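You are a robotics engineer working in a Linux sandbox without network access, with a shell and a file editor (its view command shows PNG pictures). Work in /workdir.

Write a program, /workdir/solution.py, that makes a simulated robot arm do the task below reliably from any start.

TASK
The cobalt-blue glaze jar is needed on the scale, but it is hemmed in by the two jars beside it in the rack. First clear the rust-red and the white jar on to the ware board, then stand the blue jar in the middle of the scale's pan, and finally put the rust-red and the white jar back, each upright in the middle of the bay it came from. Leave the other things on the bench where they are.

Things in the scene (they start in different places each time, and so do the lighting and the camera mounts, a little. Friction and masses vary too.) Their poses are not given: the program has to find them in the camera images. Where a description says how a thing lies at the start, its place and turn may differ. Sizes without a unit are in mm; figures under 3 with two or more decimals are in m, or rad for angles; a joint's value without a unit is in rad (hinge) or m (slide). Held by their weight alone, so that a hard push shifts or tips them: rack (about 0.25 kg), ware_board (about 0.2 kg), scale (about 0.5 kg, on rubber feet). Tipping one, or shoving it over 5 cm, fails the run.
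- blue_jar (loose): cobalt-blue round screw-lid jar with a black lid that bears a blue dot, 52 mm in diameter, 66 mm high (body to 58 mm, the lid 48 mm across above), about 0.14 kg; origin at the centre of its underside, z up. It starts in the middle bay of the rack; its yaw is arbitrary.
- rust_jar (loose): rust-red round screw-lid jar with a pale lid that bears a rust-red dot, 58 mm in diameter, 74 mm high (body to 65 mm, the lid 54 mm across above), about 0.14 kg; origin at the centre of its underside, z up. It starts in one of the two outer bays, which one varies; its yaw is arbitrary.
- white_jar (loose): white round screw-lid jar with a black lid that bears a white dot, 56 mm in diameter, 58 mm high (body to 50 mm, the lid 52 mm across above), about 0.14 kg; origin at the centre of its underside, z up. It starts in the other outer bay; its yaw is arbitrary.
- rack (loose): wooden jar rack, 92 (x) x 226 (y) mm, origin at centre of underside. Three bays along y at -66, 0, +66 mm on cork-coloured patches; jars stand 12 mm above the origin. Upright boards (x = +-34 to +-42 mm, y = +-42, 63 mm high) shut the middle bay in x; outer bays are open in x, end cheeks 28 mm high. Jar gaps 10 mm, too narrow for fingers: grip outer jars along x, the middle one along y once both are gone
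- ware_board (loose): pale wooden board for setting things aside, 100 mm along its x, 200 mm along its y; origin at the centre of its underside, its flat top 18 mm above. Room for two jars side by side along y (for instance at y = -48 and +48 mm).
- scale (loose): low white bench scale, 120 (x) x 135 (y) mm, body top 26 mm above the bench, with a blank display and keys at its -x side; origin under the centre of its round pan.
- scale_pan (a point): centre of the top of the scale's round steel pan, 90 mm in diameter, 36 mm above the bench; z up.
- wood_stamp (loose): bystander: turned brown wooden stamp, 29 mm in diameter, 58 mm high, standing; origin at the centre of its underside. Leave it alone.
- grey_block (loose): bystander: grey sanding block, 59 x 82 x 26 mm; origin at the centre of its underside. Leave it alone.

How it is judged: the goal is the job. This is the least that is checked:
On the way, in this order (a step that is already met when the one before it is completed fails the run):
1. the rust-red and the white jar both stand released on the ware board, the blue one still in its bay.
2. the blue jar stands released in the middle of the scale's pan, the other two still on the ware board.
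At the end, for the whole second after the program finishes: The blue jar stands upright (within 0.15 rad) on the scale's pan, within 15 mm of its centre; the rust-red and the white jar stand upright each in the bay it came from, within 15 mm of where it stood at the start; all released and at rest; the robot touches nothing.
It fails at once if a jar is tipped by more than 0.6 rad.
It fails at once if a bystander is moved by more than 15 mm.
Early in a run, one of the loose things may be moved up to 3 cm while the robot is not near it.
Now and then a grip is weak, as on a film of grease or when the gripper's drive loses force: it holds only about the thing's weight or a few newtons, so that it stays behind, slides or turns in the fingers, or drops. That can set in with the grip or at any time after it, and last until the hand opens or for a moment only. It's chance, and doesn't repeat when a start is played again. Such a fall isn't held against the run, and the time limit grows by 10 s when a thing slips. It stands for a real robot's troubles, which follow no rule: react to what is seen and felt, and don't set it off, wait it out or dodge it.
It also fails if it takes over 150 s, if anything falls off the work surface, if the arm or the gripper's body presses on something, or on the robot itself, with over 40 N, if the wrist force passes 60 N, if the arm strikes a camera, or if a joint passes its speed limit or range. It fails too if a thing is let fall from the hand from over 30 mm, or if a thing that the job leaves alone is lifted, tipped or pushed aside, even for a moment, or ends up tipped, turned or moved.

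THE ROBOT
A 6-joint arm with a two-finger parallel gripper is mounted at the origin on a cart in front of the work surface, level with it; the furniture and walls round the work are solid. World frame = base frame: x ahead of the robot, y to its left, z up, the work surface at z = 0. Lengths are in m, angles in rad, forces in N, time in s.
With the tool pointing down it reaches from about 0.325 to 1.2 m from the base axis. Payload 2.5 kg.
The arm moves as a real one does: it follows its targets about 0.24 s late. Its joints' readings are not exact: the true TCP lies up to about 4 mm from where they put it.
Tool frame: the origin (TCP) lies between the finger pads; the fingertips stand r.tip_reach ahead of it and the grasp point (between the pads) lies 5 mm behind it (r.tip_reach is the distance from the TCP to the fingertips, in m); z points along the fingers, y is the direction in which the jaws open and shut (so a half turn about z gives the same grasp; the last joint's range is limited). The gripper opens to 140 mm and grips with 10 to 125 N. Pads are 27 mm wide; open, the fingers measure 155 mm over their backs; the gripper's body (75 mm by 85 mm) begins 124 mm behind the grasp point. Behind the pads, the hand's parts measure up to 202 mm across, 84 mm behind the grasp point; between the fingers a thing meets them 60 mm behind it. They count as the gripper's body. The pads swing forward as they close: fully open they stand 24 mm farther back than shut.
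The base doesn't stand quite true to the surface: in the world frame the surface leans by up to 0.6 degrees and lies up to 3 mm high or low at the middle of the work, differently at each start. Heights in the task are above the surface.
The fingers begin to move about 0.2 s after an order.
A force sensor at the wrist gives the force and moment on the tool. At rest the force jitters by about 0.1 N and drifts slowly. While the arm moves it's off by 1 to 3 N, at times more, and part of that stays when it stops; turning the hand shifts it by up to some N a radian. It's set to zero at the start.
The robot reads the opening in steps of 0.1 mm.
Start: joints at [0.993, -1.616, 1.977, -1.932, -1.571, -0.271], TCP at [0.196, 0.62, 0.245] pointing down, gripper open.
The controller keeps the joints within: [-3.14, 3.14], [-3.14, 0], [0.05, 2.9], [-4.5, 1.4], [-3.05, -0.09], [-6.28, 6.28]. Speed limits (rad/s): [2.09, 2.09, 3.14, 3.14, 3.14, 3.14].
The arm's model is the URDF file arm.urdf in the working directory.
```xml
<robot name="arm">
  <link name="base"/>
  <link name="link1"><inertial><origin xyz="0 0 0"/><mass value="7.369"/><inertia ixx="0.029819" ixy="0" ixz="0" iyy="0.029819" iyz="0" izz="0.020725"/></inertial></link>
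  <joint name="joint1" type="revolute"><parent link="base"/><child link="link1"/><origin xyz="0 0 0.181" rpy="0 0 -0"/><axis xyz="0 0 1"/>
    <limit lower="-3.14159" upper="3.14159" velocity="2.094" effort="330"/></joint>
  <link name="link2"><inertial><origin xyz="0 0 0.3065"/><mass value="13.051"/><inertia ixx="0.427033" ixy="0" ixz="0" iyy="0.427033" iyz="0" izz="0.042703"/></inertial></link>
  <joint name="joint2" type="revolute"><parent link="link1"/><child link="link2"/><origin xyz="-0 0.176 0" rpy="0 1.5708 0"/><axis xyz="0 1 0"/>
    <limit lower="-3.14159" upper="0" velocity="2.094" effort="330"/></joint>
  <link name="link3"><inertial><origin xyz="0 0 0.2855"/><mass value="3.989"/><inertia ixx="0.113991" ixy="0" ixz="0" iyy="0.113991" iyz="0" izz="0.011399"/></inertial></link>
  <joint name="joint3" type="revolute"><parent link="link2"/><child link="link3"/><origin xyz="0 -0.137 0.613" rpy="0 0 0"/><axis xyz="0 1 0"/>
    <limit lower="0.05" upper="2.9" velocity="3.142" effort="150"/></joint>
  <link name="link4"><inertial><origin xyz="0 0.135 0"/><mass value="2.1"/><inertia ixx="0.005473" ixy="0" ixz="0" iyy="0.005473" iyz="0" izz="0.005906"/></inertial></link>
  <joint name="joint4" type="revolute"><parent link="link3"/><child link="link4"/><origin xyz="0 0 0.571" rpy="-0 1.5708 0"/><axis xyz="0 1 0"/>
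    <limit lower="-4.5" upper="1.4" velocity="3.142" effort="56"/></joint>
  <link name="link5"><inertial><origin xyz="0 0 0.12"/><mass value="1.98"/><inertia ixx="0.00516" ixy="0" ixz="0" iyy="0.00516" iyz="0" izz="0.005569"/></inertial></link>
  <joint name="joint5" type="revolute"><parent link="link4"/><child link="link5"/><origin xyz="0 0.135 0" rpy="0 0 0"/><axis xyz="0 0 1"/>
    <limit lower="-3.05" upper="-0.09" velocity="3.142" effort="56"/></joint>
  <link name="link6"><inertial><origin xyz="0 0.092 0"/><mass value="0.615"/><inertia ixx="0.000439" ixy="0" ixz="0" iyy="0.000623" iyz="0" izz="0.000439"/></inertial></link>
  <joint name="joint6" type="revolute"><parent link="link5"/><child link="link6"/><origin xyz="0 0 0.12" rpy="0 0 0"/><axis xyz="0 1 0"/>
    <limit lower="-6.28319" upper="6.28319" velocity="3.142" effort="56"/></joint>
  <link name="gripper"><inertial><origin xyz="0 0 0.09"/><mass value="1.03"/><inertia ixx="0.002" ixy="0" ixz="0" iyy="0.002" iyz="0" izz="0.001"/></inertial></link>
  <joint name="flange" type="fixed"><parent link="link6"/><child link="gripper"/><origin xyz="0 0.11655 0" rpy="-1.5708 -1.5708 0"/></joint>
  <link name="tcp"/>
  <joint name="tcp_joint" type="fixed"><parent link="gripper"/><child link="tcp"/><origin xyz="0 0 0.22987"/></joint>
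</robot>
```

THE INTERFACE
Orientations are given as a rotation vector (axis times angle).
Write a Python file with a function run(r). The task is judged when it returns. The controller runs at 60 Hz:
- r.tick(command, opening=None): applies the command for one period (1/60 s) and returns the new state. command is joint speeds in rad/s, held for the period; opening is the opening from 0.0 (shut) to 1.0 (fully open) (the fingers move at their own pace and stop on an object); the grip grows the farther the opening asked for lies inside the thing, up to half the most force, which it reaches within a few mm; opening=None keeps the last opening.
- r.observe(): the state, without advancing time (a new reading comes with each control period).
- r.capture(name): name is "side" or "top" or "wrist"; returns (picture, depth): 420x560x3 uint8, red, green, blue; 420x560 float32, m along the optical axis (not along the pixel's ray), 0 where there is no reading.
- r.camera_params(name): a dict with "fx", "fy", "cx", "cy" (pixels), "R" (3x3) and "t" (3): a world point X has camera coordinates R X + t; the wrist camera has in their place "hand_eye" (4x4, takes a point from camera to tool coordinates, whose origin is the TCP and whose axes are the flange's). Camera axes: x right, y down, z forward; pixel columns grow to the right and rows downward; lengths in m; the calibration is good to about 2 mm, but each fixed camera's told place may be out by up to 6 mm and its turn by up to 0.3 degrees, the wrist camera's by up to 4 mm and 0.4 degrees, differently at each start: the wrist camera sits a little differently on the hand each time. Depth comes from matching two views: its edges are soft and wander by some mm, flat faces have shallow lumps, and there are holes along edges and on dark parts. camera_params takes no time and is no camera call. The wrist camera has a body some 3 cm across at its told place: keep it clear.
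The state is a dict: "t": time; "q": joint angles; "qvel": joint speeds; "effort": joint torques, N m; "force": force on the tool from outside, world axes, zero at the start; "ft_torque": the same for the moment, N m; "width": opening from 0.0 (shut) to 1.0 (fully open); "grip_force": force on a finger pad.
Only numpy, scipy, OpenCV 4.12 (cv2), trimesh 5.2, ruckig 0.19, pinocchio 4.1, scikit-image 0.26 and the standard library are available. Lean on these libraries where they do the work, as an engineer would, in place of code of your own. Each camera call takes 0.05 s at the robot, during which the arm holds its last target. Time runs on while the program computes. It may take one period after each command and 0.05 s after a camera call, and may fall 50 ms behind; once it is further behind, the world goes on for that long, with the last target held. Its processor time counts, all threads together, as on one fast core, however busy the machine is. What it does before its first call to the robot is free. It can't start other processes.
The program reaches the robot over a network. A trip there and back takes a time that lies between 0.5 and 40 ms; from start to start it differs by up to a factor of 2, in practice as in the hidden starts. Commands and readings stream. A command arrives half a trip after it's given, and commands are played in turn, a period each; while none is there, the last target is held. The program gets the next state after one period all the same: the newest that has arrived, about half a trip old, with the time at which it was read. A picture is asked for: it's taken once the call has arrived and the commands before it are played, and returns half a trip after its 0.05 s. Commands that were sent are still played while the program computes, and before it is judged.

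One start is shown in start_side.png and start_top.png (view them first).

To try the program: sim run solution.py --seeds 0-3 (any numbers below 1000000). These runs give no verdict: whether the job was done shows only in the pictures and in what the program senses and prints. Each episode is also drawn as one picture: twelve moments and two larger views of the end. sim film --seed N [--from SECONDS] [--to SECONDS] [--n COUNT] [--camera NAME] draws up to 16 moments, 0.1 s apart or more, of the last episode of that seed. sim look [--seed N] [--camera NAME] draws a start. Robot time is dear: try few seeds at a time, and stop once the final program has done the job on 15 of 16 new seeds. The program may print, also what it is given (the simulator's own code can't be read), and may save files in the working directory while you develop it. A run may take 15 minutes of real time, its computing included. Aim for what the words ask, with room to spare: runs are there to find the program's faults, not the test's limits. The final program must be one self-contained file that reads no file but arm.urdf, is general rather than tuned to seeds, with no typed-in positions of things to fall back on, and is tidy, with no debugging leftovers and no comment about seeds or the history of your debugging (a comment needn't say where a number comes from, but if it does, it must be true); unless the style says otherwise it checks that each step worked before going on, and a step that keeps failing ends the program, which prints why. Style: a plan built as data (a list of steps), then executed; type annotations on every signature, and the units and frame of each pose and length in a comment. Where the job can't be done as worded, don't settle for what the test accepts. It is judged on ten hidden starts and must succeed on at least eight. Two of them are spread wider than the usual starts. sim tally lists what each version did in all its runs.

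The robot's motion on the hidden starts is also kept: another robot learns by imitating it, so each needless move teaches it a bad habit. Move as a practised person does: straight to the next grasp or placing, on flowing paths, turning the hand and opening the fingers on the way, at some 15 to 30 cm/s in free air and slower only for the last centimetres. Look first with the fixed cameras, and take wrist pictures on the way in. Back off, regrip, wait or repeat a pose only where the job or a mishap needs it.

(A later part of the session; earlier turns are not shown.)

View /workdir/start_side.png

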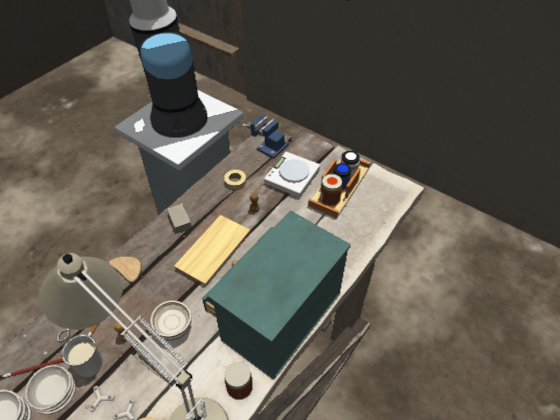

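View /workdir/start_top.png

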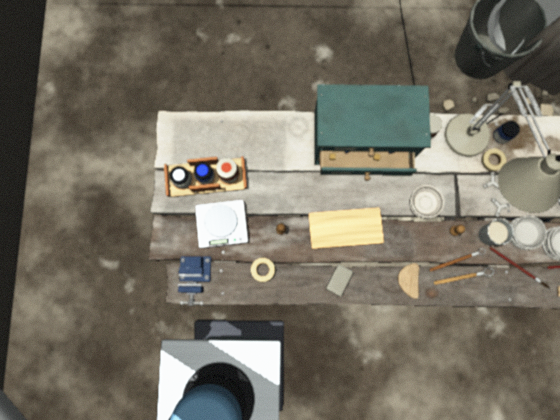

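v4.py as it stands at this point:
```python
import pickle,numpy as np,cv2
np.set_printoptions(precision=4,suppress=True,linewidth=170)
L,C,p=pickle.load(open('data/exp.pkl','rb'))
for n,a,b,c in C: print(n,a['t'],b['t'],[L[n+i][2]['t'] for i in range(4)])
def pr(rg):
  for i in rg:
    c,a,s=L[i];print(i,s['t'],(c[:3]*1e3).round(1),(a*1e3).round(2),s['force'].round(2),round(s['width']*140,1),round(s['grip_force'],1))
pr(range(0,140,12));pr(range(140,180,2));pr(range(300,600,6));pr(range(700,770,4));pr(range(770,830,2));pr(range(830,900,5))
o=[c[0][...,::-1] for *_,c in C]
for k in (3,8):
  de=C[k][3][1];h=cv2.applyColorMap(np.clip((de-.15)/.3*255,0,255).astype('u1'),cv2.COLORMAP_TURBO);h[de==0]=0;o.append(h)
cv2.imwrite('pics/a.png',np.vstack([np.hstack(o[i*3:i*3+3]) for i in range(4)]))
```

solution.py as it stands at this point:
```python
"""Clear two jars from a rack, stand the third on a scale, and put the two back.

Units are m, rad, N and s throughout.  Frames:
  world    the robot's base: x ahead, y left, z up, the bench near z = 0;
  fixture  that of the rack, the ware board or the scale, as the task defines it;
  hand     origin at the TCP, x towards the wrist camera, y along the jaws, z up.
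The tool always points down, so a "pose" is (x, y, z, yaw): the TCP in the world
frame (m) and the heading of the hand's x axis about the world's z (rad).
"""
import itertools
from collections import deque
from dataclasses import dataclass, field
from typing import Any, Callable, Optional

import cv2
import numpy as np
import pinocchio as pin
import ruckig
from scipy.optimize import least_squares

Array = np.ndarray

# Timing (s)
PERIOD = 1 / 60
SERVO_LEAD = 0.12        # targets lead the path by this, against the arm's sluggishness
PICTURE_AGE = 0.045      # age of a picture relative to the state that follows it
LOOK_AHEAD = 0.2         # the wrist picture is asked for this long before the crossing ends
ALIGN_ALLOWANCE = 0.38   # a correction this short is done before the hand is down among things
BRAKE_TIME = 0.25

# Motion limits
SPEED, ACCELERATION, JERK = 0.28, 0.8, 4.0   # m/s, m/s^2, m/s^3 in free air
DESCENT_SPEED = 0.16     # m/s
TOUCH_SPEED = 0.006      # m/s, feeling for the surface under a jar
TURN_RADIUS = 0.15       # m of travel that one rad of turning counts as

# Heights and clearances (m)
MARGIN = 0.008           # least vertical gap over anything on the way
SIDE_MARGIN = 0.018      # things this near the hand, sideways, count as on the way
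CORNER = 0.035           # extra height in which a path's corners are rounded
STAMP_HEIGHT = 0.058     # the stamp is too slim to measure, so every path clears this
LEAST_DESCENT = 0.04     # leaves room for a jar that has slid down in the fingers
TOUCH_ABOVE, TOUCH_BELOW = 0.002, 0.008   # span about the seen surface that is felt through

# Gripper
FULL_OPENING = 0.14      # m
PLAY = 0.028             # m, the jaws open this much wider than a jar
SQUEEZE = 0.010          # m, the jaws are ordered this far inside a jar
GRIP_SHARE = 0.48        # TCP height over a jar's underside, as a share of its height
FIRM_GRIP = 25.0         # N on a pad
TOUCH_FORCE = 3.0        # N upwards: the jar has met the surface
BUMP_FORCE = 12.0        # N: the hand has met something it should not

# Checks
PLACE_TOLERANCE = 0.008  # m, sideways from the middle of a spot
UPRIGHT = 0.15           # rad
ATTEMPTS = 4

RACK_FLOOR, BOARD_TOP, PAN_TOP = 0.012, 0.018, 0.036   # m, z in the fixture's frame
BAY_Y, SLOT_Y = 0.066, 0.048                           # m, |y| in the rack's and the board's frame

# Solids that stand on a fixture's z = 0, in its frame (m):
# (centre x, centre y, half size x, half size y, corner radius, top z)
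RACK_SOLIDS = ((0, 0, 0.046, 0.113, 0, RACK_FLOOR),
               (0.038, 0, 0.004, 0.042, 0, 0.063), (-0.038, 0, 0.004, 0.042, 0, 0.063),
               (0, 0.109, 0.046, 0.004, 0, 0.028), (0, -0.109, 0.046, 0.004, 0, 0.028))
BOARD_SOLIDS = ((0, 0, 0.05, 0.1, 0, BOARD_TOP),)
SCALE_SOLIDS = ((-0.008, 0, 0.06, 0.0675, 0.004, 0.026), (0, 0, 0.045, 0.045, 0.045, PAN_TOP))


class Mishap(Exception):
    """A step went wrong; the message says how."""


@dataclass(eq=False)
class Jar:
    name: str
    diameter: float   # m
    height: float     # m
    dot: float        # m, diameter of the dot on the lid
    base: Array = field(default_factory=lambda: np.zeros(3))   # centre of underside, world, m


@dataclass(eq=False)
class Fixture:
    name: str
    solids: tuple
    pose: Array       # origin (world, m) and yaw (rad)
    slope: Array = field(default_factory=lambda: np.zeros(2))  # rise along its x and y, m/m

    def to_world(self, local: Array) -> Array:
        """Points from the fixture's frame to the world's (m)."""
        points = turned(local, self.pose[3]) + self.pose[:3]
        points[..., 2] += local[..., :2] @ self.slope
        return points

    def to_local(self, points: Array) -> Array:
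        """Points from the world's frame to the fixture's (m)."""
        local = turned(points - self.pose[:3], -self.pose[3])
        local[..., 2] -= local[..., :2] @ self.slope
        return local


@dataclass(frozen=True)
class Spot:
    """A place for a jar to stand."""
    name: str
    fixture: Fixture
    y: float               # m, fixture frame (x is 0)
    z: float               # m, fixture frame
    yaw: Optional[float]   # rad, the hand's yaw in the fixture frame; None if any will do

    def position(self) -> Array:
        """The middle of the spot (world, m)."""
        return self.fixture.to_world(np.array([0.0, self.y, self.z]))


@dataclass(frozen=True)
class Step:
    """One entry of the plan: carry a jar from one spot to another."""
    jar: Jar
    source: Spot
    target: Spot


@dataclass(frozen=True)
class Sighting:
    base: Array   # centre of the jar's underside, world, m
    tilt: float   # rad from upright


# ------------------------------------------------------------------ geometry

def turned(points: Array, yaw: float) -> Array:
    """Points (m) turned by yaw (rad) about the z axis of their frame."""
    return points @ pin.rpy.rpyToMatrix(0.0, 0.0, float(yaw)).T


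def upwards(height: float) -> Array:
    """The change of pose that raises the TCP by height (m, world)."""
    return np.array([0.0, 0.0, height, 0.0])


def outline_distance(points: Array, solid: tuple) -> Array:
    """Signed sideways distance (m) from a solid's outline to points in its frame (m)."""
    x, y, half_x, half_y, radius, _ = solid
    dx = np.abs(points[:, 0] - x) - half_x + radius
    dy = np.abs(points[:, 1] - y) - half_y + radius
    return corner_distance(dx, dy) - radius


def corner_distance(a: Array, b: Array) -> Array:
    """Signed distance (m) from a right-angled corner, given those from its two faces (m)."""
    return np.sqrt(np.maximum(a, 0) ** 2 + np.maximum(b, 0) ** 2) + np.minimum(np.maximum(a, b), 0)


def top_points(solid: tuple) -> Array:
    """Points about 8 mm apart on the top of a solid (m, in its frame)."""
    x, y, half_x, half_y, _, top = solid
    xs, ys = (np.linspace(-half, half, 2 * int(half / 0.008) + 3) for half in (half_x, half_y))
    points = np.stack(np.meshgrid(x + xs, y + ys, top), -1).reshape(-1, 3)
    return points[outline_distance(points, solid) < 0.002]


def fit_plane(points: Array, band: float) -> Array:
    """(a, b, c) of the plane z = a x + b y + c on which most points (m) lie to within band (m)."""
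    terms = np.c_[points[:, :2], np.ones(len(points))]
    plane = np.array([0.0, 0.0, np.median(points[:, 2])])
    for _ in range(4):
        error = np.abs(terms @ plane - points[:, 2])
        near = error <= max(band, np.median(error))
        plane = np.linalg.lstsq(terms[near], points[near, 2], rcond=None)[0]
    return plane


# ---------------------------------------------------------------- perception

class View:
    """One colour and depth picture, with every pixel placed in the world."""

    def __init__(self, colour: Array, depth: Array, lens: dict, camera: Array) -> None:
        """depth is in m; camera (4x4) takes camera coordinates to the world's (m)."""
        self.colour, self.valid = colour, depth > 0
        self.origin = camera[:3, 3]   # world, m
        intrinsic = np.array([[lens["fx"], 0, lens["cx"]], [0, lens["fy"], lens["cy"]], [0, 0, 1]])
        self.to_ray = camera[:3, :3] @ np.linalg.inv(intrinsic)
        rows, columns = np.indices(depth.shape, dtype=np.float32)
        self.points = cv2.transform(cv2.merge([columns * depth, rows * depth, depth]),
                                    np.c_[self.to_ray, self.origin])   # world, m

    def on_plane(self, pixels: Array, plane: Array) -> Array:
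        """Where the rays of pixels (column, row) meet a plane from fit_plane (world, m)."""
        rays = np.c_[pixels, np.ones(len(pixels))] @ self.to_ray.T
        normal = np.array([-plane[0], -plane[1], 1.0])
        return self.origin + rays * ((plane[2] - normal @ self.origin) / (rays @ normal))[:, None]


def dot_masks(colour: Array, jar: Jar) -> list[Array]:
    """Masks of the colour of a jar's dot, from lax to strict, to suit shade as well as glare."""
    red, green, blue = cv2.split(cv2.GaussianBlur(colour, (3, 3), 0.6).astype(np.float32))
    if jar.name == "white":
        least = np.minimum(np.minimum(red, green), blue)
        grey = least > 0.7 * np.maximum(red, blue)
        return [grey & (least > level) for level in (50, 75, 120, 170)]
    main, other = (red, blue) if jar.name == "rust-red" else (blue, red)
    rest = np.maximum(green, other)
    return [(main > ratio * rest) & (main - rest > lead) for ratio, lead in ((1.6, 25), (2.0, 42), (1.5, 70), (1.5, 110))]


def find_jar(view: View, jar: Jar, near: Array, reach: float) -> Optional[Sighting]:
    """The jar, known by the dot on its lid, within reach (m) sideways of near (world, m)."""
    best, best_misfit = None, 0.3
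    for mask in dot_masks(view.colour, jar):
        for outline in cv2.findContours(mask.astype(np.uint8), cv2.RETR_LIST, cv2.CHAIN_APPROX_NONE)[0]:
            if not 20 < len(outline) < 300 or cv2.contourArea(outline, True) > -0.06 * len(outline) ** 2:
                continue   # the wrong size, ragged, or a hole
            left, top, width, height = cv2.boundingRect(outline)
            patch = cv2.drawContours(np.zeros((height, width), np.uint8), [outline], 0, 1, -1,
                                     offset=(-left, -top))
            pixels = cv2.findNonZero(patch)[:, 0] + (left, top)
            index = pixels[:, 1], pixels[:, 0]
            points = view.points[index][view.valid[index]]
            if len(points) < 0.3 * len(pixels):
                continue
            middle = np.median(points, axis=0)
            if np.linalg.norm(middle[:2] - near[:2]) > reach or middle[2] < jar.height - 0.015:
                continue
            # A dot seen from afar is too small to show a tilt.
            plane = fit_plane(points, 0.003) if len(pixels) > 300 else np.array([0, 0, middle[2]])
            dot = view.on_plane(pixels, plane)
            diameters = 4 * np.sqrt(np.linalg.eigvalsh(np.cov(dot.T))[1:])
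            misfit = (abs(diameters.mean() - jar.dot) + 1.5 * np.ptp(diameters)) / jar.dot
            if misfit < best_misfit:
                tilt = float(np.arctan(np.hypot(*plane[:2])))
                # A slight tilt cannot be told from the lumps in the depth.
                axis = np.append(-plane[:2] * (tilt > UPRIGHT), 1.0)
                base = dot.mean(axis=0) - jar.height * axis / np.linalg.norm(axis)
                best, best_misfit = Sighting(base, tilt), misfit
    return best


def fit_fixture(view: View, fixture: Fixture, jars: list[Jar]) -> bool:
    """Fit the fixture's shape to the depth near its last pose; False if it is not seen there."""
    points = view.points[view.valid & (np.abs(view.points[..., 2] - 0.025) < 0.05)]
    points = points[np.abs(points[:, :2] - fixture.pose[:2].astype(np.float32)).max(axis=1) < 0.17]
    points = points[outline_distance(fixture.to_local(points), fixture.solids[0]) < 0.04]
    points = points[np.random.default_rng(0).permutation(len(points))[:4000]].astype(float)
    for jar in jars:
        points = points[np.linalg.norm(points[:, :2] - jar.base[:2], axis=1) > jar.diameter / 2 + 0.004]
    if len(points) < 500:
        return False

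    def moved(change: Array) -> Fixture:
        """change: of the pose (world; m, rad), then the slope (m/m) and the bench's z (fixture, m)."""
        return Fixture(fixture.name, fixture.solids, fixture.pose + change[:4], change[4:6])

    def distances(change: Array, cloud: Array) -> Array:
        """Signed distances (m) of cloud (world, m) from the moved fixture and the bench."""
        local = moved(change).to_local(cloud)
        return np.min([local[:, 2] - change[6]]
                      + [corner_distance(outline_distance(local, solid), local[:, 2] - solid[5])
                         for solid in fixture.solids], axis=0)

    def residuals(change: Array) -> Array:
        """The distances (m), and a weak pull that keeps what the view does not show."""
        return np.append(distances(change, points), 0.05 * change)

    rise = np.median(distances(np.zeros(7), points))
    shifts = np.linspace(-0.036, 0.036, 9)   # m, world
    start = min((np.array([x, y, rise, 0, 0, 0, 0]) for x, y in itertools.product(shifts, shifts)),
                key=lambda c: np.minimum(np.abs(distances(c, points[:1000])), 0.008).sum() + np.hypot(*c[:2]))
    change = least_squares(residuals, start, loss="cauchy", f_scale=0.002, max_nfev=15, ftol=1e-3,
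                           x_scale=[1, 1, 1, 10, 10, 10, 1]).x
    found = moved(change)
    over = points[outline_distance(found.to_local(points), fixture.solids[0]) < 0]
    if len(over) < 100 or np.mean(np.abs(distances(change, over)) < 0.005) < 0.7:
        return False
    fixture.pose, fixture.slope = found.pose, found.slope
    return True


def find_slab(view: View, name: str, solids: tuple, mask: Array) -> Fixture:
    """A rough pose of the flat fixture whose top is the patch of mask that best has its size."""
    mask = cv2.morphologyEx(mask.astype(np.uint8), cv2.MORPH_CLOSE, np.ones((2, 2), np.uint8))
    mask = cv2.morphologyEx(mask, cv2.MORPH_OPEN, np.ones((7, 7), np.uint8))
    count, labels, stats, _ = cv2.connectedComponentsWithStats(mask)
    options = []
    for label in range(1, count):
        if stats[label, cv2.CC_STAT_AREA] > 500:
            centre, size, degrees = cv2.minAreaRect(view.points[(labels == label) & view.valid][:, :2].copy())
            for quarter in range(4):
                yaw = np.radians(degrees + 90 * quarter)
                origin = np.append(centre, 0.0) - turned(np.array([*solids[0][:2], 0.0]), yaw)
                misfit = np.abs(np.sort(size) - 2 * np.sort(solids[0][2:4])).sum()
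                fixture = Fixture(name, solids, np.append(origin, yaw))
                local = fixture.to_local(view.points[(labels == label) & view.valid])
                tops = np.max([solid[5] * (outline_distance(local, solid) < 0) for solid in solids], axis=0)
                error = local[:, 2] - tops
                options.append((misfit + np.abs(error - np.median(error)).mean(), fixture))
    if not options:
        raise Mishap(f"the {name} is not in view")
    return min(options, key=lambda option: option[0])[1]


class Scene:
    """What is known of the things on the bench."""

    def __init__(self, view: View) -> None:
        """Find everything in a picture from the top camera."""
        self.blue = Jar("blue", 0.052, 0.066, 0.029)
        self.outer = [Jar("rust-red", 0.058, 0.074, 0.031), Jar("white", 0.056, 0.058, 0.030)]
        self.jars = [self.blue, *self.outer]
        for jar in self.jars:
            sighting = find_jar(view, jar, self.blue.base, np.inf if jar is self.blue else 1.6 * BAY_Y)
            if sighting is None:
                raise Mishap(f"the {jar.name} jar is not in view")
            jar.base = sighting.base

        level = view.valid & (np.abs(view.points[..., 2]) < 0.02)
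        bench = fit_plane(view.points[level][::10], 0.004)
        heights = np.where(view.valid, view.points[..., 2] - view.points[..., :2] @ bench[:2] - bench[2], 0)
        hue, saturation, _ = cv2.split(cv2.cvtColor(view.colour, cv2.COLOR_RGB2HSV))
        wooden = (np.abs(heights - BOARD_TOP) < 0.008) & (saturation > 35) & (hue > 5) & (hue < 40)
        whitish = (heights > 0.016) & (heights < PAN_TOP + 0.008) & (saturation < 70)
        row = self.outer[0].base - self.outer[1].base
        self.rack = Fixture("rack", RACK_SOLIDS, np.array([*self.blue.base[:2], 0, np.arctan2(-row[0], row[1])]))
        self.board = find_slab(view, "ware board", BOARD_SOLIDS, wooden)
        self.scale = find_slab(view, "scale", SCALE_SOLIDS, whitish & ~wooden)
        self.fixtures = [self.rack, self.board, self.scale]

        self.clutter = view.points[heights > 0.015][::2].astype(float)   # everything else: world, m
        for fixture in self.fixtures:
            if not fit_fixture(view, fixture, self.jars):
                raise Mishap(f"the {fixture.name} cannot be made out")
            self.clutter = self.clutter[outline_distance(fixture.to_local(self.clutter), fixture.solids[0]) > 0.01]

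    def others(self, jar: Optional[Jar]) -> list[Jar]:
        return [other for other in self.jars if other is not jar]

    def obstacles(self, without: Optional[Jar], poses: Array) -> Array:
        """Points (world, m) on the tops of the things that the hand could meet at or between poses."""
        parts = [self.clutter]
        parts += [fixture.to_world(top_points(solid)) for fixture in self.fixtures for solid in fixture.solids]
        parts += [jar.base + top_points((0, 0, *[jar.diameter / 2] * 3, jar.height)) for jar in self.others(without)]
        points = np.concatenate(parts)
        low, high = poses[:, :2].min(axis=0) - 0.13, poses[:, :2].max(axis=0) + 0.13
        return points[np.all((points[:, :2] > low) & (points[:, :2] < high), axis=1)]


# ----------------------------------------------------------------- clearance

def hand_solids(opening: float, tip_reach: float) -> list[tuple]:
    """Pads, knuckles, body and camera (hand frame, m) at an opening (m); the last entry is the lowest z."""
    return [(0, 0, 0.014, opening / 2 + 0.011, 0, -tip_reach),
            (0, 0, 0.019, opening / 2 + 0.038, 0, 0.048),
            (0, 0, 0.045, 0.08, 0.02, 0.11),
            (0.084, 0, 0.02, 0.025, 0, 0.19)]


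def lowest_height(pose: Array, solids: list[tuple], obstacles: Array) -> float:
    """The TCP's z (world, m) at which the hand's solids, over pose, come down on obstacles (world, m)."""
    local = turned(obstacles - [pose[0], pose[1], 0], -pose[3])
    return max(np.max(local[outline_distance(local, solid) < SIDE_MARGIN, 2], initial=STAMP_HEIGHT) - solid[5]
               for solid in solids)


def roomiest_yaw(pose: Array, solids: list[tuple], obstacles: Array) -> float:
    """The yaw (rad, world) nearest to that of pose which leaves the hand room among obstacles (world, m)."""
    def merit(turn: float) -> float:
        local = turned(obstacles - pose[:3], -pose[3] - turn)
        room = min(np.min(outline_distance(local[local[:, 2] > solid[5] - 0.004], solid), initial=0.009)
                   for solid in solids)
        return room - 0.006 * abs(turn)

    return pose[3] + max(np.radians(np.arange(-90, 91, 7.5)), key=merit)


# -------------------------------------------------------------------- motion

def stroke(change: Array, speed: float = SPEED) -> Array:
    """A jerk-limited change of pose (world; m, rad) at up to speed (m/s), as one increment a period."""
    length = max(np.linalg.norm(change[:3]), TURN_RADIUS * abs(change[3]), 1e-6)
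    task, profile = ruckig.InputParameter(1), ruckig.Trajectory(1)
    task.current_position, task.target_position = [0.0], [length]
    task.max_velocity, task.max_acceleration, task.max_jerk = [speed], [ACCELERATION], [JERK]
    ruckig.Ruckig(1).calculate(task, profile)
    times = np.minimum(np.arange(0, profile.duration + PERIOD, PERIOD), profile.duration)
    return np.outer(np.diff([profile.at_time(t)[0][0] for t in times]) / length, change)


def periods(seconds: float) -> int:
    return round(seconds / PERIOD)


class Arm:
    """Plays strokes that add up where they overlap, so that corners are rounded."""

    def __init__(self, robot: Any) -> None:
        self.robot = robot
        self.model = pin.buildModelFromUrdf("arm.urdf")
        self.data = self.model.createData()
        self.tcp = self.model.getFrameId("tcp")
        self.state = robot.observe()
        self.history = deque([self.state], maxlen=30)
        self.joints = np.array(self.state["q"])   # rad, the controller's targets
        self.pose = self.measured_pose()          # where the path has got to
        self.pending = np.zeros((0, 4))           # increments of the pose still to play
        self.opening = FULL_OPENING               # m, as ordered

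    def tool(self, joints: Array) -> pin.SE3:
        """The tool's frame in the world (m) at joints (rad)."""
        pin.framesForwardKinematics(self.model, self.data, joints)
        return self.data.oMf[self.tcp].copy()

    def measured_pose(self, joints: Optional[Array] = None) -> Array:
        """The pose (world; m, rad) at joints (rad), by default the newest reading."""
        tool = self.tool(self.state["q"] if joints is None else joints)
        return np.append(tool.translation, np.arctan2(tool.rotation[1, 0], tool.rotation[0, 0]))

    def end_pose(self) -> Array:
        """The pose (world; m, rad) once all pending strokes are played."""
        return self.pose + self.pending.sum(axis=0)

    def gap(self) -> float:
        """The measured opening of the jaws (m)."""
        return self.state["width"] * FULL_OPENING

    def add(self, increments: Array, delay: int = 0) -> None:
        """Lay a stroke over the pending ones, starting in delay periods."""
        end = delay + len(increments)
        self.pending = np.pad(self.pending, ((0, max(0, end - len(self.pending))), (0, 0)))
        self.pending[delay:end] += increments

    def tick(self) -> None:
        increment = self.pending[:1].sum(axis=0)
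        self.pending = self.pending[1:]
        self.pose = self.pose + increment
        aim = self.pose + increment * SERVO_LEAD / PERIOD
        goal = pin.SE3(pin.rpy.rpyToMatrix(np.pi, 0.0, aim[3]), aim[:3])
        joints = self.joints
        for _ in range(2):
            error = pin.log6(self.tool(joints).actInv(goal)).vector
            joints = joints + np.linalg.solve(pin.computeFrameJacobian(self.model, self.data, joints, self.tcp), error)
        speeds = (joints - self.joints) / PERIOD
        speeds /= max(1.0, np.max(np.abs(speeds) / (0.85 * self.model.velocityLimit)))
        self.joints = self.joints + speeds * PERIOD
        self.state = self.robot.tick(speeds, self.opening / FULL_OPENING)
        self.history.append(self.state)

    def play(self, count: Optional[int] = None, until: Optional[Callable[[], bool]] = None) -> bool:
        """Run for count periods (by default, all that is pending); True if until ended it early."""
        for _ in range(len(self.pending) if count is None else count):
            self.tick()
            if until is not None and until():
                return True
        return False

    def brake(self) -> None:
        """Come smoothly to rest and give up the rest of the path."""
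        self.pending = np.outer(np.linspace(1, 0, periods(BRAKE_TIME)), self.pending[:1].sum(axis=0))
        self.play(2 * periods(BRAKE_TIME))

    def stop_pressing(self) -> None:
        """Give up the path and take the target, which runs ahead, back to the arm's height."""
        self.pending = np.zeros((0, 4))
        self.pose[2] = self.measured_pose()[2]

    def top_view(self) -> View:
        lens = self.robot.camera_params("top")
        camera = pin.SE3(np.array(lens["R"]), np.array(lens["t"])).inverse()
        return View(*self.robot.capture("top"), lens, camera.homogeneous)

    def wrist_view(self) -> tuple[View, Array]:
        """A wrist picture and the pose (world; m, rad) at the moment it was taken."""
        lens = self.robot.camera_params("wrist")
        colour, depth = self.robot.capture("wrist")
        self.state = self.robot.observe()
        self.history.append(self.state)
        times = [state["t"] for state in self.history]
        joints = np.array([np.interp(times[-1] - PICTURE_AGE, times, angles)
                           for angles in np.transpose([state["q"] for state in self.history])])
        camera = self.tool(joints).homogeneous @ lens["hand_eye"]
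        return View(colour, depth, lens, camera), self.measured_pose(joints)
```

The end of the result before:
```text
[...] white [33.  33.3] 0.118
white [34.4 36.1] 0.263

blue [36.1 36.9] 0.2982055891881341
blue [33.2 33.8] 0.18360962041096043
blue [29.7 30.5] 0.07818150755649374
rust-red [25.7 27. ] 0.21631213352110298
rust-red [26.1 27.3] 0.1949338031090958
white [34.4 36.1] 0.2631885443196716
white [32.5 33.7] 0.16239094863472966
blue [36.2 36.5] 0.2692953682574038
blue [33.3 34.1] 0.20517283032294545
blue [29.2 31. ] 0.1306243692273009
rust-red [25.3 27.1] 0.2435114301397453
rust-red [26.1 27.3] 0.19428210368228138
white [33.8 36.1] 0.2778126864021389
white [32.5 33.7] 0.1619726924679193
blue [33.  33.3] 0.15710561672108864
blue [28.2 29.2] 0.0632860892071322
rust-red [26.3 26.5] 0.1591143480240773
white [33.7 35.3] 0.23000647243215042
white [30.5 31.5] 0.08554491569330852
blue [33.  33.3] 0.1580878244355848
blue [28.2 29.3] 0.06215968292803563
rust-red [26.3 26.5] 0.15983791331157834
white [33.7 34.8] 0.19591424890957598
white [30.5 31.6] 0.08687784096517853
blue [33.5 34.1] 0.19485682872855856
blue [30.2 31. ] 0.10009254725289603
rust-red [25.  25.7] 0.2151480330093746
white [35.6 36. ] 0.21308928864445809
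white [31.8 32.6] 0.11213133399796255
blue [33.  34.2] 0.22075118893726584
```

```bash
cd /workdir; python3 - <<'E'
s=open('solution.py').read()
s=s.replace("PICTURE_AGE = 0.045 ","PICTURE_AGE = 0.05  ")
s=s.replace("PLAY = 0.028             # m, the jaws open this much wider than a jar","WORK_OPENING = 0.084     # m, between the jaws as they pass over a jar")
s=s.replace("    dot: float        # m, diameter of the dot on the lid\n","").replace("jar.dot","DOT_DIAMETER")
s=s.replace(", 0.029)",")").replace(", 0.031)",")").replace(", 0.030)",")")
s=s.replace("\n# Solids that","DOT_DIAMETER = 0.030                                   # m, of the dot on each lid\n\n# Solids that")
s=s.replace("    if len(over) < 100 or np.mean(np.abs(distances(change, over)) < 0.005) < 0.7:\n","    plausible = abs(change[3]) < 0.5 and abs(change[6]) < 0.01 and len(over) > 100\n    if not plausible or np.mean(np.abs(distances(change, over)) < 0.005) < 0.7:\n")
s=s.replace("BRAKE_TIME = 0.25\n","BRAKE_TIME = 0.25\nGRIP_LEAD = 0.08         # the slow-starting jaws are ordered shut this long before the descent ends\nJAW_TIMEOUT = 0.8\n")
s=s.replace("\n# Heights and","LEAST_YAW = np.pi / 4    # rad, world; of two like grasps, the one within half a turn above this is used\n\n# Heights and")
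s+='''

# ----------------------------------------------------------------- execution

class Worker:
    """Carries out the plan's steps, checking each and mending what goes wrong."""

    def __init__(self, arm: Arm, scene: Scene) -> None:
        self.arm, self.scene = arm, scene
        self.held: Optional[Jar] = None
        self.hold = np.zeros(3)   # centre of the held jar's underside, hand frame, m

    def carry_out(self, step: Step) -> None:
        for attempt in range(ATTEMPTS):
            try:
                if attempt:
                    self.take_stock(step.jar)
                if self.held is None:
                    self.pick(step.jar, step.source)
                self.place(step.jar, step.target)
                print(f"{self.arm.state['t']:5.1f} s: the {step.jar.name} jar stands {step.target.name}")
                return
            except Mishap as mishap:
                print(f"{self.arm.state['t']:5.1f} s: {step.jar.name} jar: {mishap}")
        raise Mishap(f"the {step.jar.name} jar could not be stood {step.target.name} in {ATTEMPTS} attempts")

    def pick(self, jar: Jar, source: Spot) -> None:
        arm = self.arm
        arm.opening = WORK_OPENING
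        self.travel(self.grasp_pose(jar, source))
        view, _ = arm.wrist_view()
        seen = self.update_jars(view)
        fit_fixture(view, source.fixture, self.scene.jars)
        if jar not in seen:
            raise Mishap("it is not where it was last seen")
        self.descend(self.grasp_pose(jar, source))
        if arm.play(len(arm.pending) - periods(GRIP_LEAD), lambda: arm.push() > BUMP_FORCE):
            arm.stop_pressing()
            raise Mishap("the fingers met something on the way down")
        arm.opening = jar.diameter - SQUEEZE
        if not arm.play(periods(JAW_TIMEOUT), lambda: arm.state["grip_force"] > FIRM_GRIP):
            self.let_go(jar)
            raise Mishap("the grip is weak")
        self.held, self.hold = jar, np.array([0.0, 0.0, -GRIP_SHARE * jar.height])

    def place(self, jar: Jar, target: Spot) -> None:
        arm = self.arm
        self.travel(self.release_pose(jar, target))
        view, _ = self.look_at_held(jar)
        self.update_jars(view)
        if not fit_fixture(view, target.fixture, self.scene.others(jar)):
            raise Mishap(f"the {target.fixture.name} cannot be made out")
        goal = self.release_pose(jar, target)
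        self.descend(goal + upwards(TOUCH_ABOVE))
        arm.add(stroke(upwards(-TOUCH_ABOVE - TOUCH_BELOW), TOUCH_SPEED), max(0, len(arm.pending) - periods(0.1)))
        touched = arm.play(until=lambda: arm.push() > TOUCH_FORCE or self.grip_lost())
        arm.stop_pressing()
        if not touched or abs(arm.pose[2] - goal[2]) > 0.004:
            _, sighting = self.look_at_held(jar)
            if sighting.base[2] > target.position()[2] + 0.004 + jar.diameter / 2 * np.sin(sighting.tilt):
                raise Mishap("it did not come down on its place")
        self.let_go(jar)
        if jar not in self.update_jars(arm.wrist_view()[0]) or not stands_on(jar, target):
            raise Mishap("it does not stand in the middle of its place")

    def withdraw(self) -> None:
        """Lift the open hand clear of the last jar."""
        self.arm.add(stroke(upwards(self.safe_heights(self.arm.pose[None])[0] + CORNER - self.arm.pose[2])))
        self.arm.play(len(self.arm.pending) + periods(BRAKE_TIME))

    def grasp_pose(self, jar: Jar, source: Spot) -> Array:
        """The pose (world; m, rad) in which to close the jaws on a jar."""
        at_source = np.linalg.norm(jar.base[:2] - source.position()[:2]) < jar.diameter / 2
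        position = jar.base + [0.0, 0.0, GRIP_SHARE * jar.height]
        return np.append(position, self.choose_yaw(position, jar, source if at_source else None))

    def release_pose(self, jar: Jar, target: Spot) -> Array:
        """The pose (world; m, rad) in which the held jar stands on the target."""
        yaw = self.choose_yaw(target.position() - [0.0, 0.0, self.hold[2]], jar, target)
        return np.append(target.position() - turned(self.hold, yaw), yaw)

    def choose_yaw(self, position: Array, jar: Jar, spot: Optional[Spot]) -> float:
        """The yaw (rad, world) for the open hand round a jar, with the TCP at position (world, m)."""
        yaw = self.arm.end_pose()[3]
        if spot is not None and spot.yaw is not None:
            turn = (spot.fixture.pose[3] + spot.yaw - yaw + np.pi / 2) % np.pi - np.pi / 2
            yaw = yaw + turn if abs(turn) < np.pi / 6 else (yaw + turn - LEAST_YAW) % np.pi + LEAST_YAW
        pose = np.append(position, yaw)
        return roomiest_yaw(pose, hand_solids(WORK_OPENING, self.arm.robot.tip_reach),
                            self.scene.obstacles(jar, pose[None]))

    def safe_heights(self, poses: Array) -> Array:
        """For each pose (world; m, rad), the TCP's z (world, m) at which hand and load clear everything."""
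        solids = hand_solids(self.arm.opening, self.arm.robot.tip_reach)
        if self.held is not None:
            solids.append((*self.hold[:2], *[self.held.diameter / 2] * 3, self.hold[2]))
        obstacles = self.scene.obstacles(self.held, poses)
        return np.array([lowest_height(pose, solids, obstacles) for pose in poses]) + MARGIN

    def travel(self, goal: Array) -> None:
        """Swing up, across and down towards goal (world; m, rad); returns in motion, just short of above it."""
        arm = self.arm
        start = arm.end_pose()
        distance = np.linalg.norm((goal - start) * [1, 1, 0, WORK_OPENING / 2])   # m, of the pads
        shares = np.linspace(0, 1, 25)
        safe = self.safe_heights(start + np.outer(shares, goal - start))
        hover = max(safe.max(), goal[2] + LEAST_DESCENT)
        cruise = hover + min(CORNER, distance / 2)
        lift = max(0.0, cruise - start[2])
        rise, sink = stroke(upwards(lift)), stroke(upwards(hover - cruise))
        across = stroke(np.array([*goal[:2], cruise - lift, goal[3]]) - start)

        # The crossing starts as early as it can without outrunning the rise.
        lengths = np.linalg.norm(across, axis=1).cumsum()
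        done = lengths / max(lengths[-1], 1e-9)
        cleared = np.searchsorted(start[2] + rise[:, 2].cumsum(), np.interp(done, shares, safe))
        delay = np.max((cleared - np.arange(len(across)))[done * distance > 0.002], initial=0)
        look = max(delay + len(across) - periods(LOOK_AHEAD), len(rise))
        arm.add(rise)
        arm.add(across, delay)
        arm.add(sink, max(0, look - len(sink) // 2))
        if arm.play(look, self.grip_lost):
            raise Mishap("it slipped from the fingers")

    def descend(self, goal: Array) -> None:
        """Extend the path down to goal (world; m, rad), lining up with it first."""
        change = goal - self.arm.end_pose()
        align = stroke(change * [1, 1, 0, 1])
        self.arm.add(align)
        self.arm.add(stroke(upwards(change[2]), DESCENT_SPEED), max(0, len(align) - periods(ALIGN_ALLOWANCE)))

    def grip_lost(self) -> bool:
        return (self.held is not None and self.arm.state["grip_force"] < 1.0
                and self.arm.gap() < self.arm.opening + 0.002)

    def let_go(self, jar: Jar) -> None:
        self.held, self.arm.opening = None, WORK_OPENING
        if not self.arm.play(periods(JAW_TIMEOUT), lambda: self.arm.gap() > jar.diameter + 0.006):
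            raise Mishap("the jaws did not open")

    def update_jars(self, view: View) -> list[Jar]:
        """Note where the free jars stand; returns those that are seen upright."""
        seen = []
        for jar in self.scene.others(self.held):
            sighting = find_jar(view, jar, jar.base, 0.06)
            if sighting is not None and sighting.tilt < UPRIGHT:
                jar.base = sighting.base
                seen.append(jar)
        return seen

    def look_at_held(self, jar: Jar) -> tuple[View, Sighting]:
        """Take a wrist picture and measure how the jar sits in the hand."""
        view, pose = self.arm.wrist_view()
        sighting = find_jar(view, jar, pose, 0.04)
        if sighting is None or self.grip_lost():
            raise Mishap("it is not in the hand")
        jar.base, self.hold = sighting.base, turned(sighting.base - pose[:3], -pose[3])
        return view, sighting

    def take_stock(self, jar: Jar) -> None:
        """After a mishap, stop and find the jar again, from higher up if need be."""
        arm = self.arm
        arm.brake()
        if self.grip_lost():
            self.let_go(jar)
        if self.held is not None:
            self.look_at_held(jar)
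            return
        for height in (0.0, 0.22, 0.34):   # m, the TCP's least z in the world
            if height > arm.pose[2]:
                arm.add(stroke(upwards(height - arm.pose[2])))
                arm.play()
            sighting = (find_jar(arm.wrist_view()[0], jar, arm.pose, 0.3)
                        or find_jar(arm.top_view(), jar, arm.pose, 0.3))
            if sighting is not None:
                jar.base = sighting.base
                return
        raise Mishap("it cannot be seen standing anywhere near")


def stands_on(jar: Jar, spot: Spot) -> bool:
    return bool(np.linalg.norm(jar.base - spot.position()) < PLACE_TOLERANCE)


def make_plan(scene: Scene, hand: Array) -> list[Step]:
    """The job as a list of steps, for a hand that starts at the pose hand (world; m, rad)."""
    def apart(spot: Spot, position: Array) -> float:
        """Sideways distance (m) between a spot and a position (world, m)."""
        return float(np.linalg.norm(spot.position()[:2] - position[:2]))

    middle_bay = Spot("in the middle bay", scene.rack, 0.0, RACK_FLOOR, 0.0)
    pan = Spot("on the scale's pan", scene.scale, 0.0, PAN_TOP, None)
    bay = {jar: Spot("in its bay", scene.rack, np.sign(scene.rack.to_local(jar.base)[1]) * BAY_Y, RACK_FLOOR, np.pi / 2)
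           for jar in scene.outer}
    slots = [Spot("on the ware board", scene.board, y, BOARD_TOP, np.pi / 2) for y in (-SLOT_Y, SLOT_Y)]
    slot = min((dict(zip(scene.outer, order)) for order in itertools.permutations(slots)),
               key=lambda choice: sum(apart(choice[jar], jar.base) ** 2 for jar in scene.outer))
    out = sorted(scene.outer, key=lambda jar: apart(bay[jar], hand))
    back = sorted(scene.outer, key=lambda jar: apart(slot[jar], pan.position()))
    return ([Step(jar, bay[jar], slot[jar]) for jar in out]
            + [Step(scene.blue, middle_bay, pan)]
            + [Step(jar, slot[jar], bay[jar]) for jar in back])


def run(r: Any) -> None:
    cv2.setNumThreads(1)
    arm = Arm(r)
    try:
        scene = Scene(arm.top_view())
        plan = make_plan(scene, arm.pose)
        worker = Worker(arm, scene)
        for step in plan:
            worker.carry_out(step)
        worker.withdraw()
        print("done")
    except Mishap as mishap:
        arm.brake()
        print(f"stopped: {mishap}")
'''
s=s.replace('''    def add(self, incr''','''    def push(self) -> float:
        """How much the upward force on the tool has just risen (N), which is free of the sensor's drift."""
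        earlier = [state["force"][2] for state in self.history][-15:]
        return self.state["force"][2] - np.median(earlier)

    def add(self, incr''')
s=s.replace("        self.let_go(jar)\n        if jar not in","        self.let_go(jar)\n        jar.base = target.position()\n        if jar not in")
open('solution.py','w').write(s)
E
cat > harness.txt <<'E'

_run=run
def run(r):
    import pickle,traceback
    L=[];C=[];W={}
    ot,ow,oi,od,ol=Arm.tick,Arm.wrist_view,Worker.__init__,Worker.descend,Worker.place
    def tick(s): ot(s);L.append((s.pose.copy(),s.measured_pose(),s.state,s.opening))
    def wv(s): v,p=ow(s);C.append((s.state['t'],v,p));return v,p
    def de(s,g): print('     corr',((g-s.arm.end_pose())*[1e3,1e3,1e3,57.3]).round(1),'yaw',round(g[3]*57.3));W['g']=g;od(s,g)
    def pl(s,j,t):
        n=len(L);ol(s,j,t);print('     hold',(s.hold*1e3).round(1),'err',((j.base-t.position())*1e3).round(1),'touch',round((s.arm.pose[2]-W['g'][2]+TOUCH_ABOVE)*1e3,1),'F',round(max(np.linalg.norm(l[2]['force']) for l in L[n+30:]),1))
    Arm.tick,Arm.wrist_view,Worker.descend,Worker.place=tick,wv,de,pl
    try:_run(r)
    except Exception: print(traceback.format_exc())
    finally: pickle.dump((L,C),open('data/run_SEED.pkl','wb'))
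E
cat > dbg.sh <<'E'
for s in "$@"; do (cat solution.py; sed "s/SEED/$s/" harness.txt) > dbg.py; sim run dbg.py --seeds $s; done
E
python3 - <<'E'
import pickle,numpy as np,solution as S
L,C,p=pickle.load(open('data/exp.pkl','rb'))
v=S.View(*C[0][3],p,p['hand_eye']);P=v.points[v.valid&(v.points[...,2]<.03)]
for z in np.arange(.02,-.15,-.01):
  Q=P[(P[:,2]<z)&(P[:,2]>z-.01)]
  if len(Q)>5: print(round(-z*1e3),len(Q),(np.percentile(Q[:,1],[1,99])*1e3).round(),(np.percentile(Q[:,0],[1,99])*1e3).round())
E
bash dbg.sh 0 1
```

```text
-20 43 [-142.   93.] [-111.    8.]
-10 103 [-140.   85.] [-144.   11.]
0 205 [-122.   88.] [-77.  12.]
10 276 [-99.  82.] [-103.   13.]
20 327 [-106.  106.] [-81.  13.]
30 391 [-101.   78.] [-56.  13.]
40 511 [-95.  82.] [-57.  13.]
50 613 [-89.  83.] [-66.  15.]
60 860 [-84.  80.] [-35.  18.]
70 2493 [-73.  76.] [-24.  12.]
80 1597 [-76.  78.] [-33.  12.]
90 2182 [-71.  74.] [-30.  12.]
100 2718 [-69.  72.] [-21.  12.]
110 3534 [-66.  71.] [-15.  12.]
120 3594 [-65.  69.] [-11.  16.]
130 6457 [-63.  67.] [-0. 17.]
140 4188 [-61.  65.] [ 8. 18.]
seed 0: ran (34.78 s, 0.52 s of it while the program computed)
  peaks (forces smoothed over 0.04 s; joint_speed as a share of its limit): {'wrist_N': 13.73, 'joint_speed': 0.42}
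  printed:
         corr [ -2.7   1.9 -58.1   1.5] yaw 83
         corr [  5.2  11.9 -67.3   1.1] yaw 95
         hold [  0.   -1.8 -35.9] err [-0.1  0.1  0.4] touch 0.4 F 9.4
      7.9 s: the rust-red jar stands on the ware board
         corr [  0.5  -1.  -73.4  -0.1] yaw 83
         corr [ -1.6   1.  -79.7  -0. ] yaw 95
         hold [  0.8  -1.2 -28.2] err [ 1.6 -0.1 -0.4] touch -0.3 F 9.2
     14.0 s: the white jar stands on the ware board
         corr [  1.    2.4 -69.    0. ] yaw 173
         corr [ -4.7  -1.7 -33.7   0. ] yaw 173
         hold [  0.2  -1.6 -32. ] err [0.7 0.7 0.6] touch 0.5 F 9.2
     19.8 s: the blue jar stands on the scale's pan
         corr [ -2.2  -2.7 -72.    0.2] yaw 95
         corr [ -2.7  -0.5 -56.1   0.2] yaw 83
         hold [ -0.1  -1.8 -36.2] err [ 0.  -0.2  0.5] touch 0.4 F 9.4
     25.8 s: the rust-red jar stands in its bay
         corr [ -0.8  -0.5 -64.2  -0.2] yaw 95
         corr [ -1.7  -1.  -57.1  -0.1] yaw 83
         hold [  0.6  -0.8 -28.2] err [ 1.7 -0.6  0.5] touch 0.7 F 10.5
     32.2 s: the white jar stands in its bay
    done
seed 0 drawn, picture: /workdir/pics/film_22_0.png
1 run
seed 1: ran (39.2 s, 0.57 s of it while the program computed)
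  peaks (forces smoothed over 0.04 s; joint_speed as a share of its limit): {'wrist_N': 13.61, 'joint_speed': 0.42}
  printed:
         corr [  3.6  -5.1 -49.5   2. ] yaw 104
         corr [ -2.2 -25.9 -64.7  -0.3] yaw 89
         hold [ -0.5   2.1 -28.3] err [0.3 0.2 0.5] touch 0.5 F 8.6
      8.1 s: the white jar stands on the ware board
         corr [ 1.100e+00 -2.300e+00 -1.742e+02 -1.000e-01] yaw 104
         corr [   0.8    0.5 -191.1   -0.3] yaw 89
         hold [  0.5   2.1 -36. ] err [0.5 0.2 0.5] touch 0.4 F 8.1
     15.8 s: the rust-red jar stands on the ware board
         corr [   4.6   -1.5 -121.3    0.2] yaw 194
         corr [  6.3  -7.1 -36.4   0. ] yaw 194
         hold [  0.1   1.3 -31.7] err [ 1.6 -0.8  0.7] touch 0.8 F 9.9
     22.2 s: the blue jar stands on the scale's pan
         corr [ -5.    2.  -78.3   0.1] yaw 89
         corr [ -1.8   2.1 -56.5  -0.1] yaw 104
         hold [ -0.    2.1 -28.5] err [ 0.4 -0.2  0.5] touch 0.5 F 9.1
     28.7 s: the white jar stands in its bay
         corr [  -1.    0. -112.   -0.] yaw 89
         corr [   1.2    0.  -198.7    0.3] yaw 104
         hold [  0.1   1.9 -36.1] err [ 0.3 -0.3  0.5] touch 0.4 F 8.5
     36.5 s: the rust-red jar stands in its bay
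    done
seed 1 drawn, picture: /workdir/pics/film_23_1.png
1 run
```

View /workdir/pics/film_23_1.png

```bash
cd /workdir; sed -i "s/C.append((s.state\['t'\],v,p))/C.append((s.state['t'],v.__dict__,p))/" harness.txt
cat > plot.py <<'E'
import pickle,sys,numpy as np,cv2,solution as S
class U(pickle.Unpickler):
    def find_class(s,m,n): return S.View if n=='View' else super().find_class(m,n)
def load(s): return U(open(f'data/run_{s}.pkl','rb')).load()
if __name__=="__main__":
  L,C=load(sys.argv[1]);t=np.array([l[2]['t'] for l in L]);P=np.array([l[1] for l in L])
  v=np.r_[0,np.linalg.norm(np.diff(P[:,:3],axis=0),axis=1)/np.maximum(np.diff(t),1e-3)]
  im=np.full((1250,1800,3),255,'u1')
  for k,(n,y,hi) in enumerate([('speed',v,.35),('z',P[:,2],.3),('Fz+5',np.array([l[2]['force'][2]+5 for l in L]),25),('grip',np.array([l[2]['grip_force'] for l in L]),80),('gap',np.array([l[2]['width']*140-40 for l in L]),50)]):
    cv2.polylines(im,[np.c_[t/t[-1]*1800,150*(k+1)-y/hi*145].astype('i4')],0,(200,0,0));cv2.line(im,(0,150*k+150),(1800,150*k+150),(0,0,0));cv2.putText(im,f'{n} {hi}',(0,150*k+15),0,.5,0)
  for s in range(0,int(t[-1]),2): cv2.putText(im,str(s),(int(s/t[-1]*1800),765),0,.4,0)
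  cv2.polylines(im,[np.c_[500-P[:,1]*1500,1240-P[:,2]*1500].astype('i4')],0,(0,0,200))
  cv2.polylines(im,[np.c_[1380-P[:,1]*900,1500-P[:,0]*900].astype('i4')],0,(0,120,0))
  cv2.imwrite('pics/a.png',im)
E
python3 plot.py 1
```

View /workdir/pics/a.png

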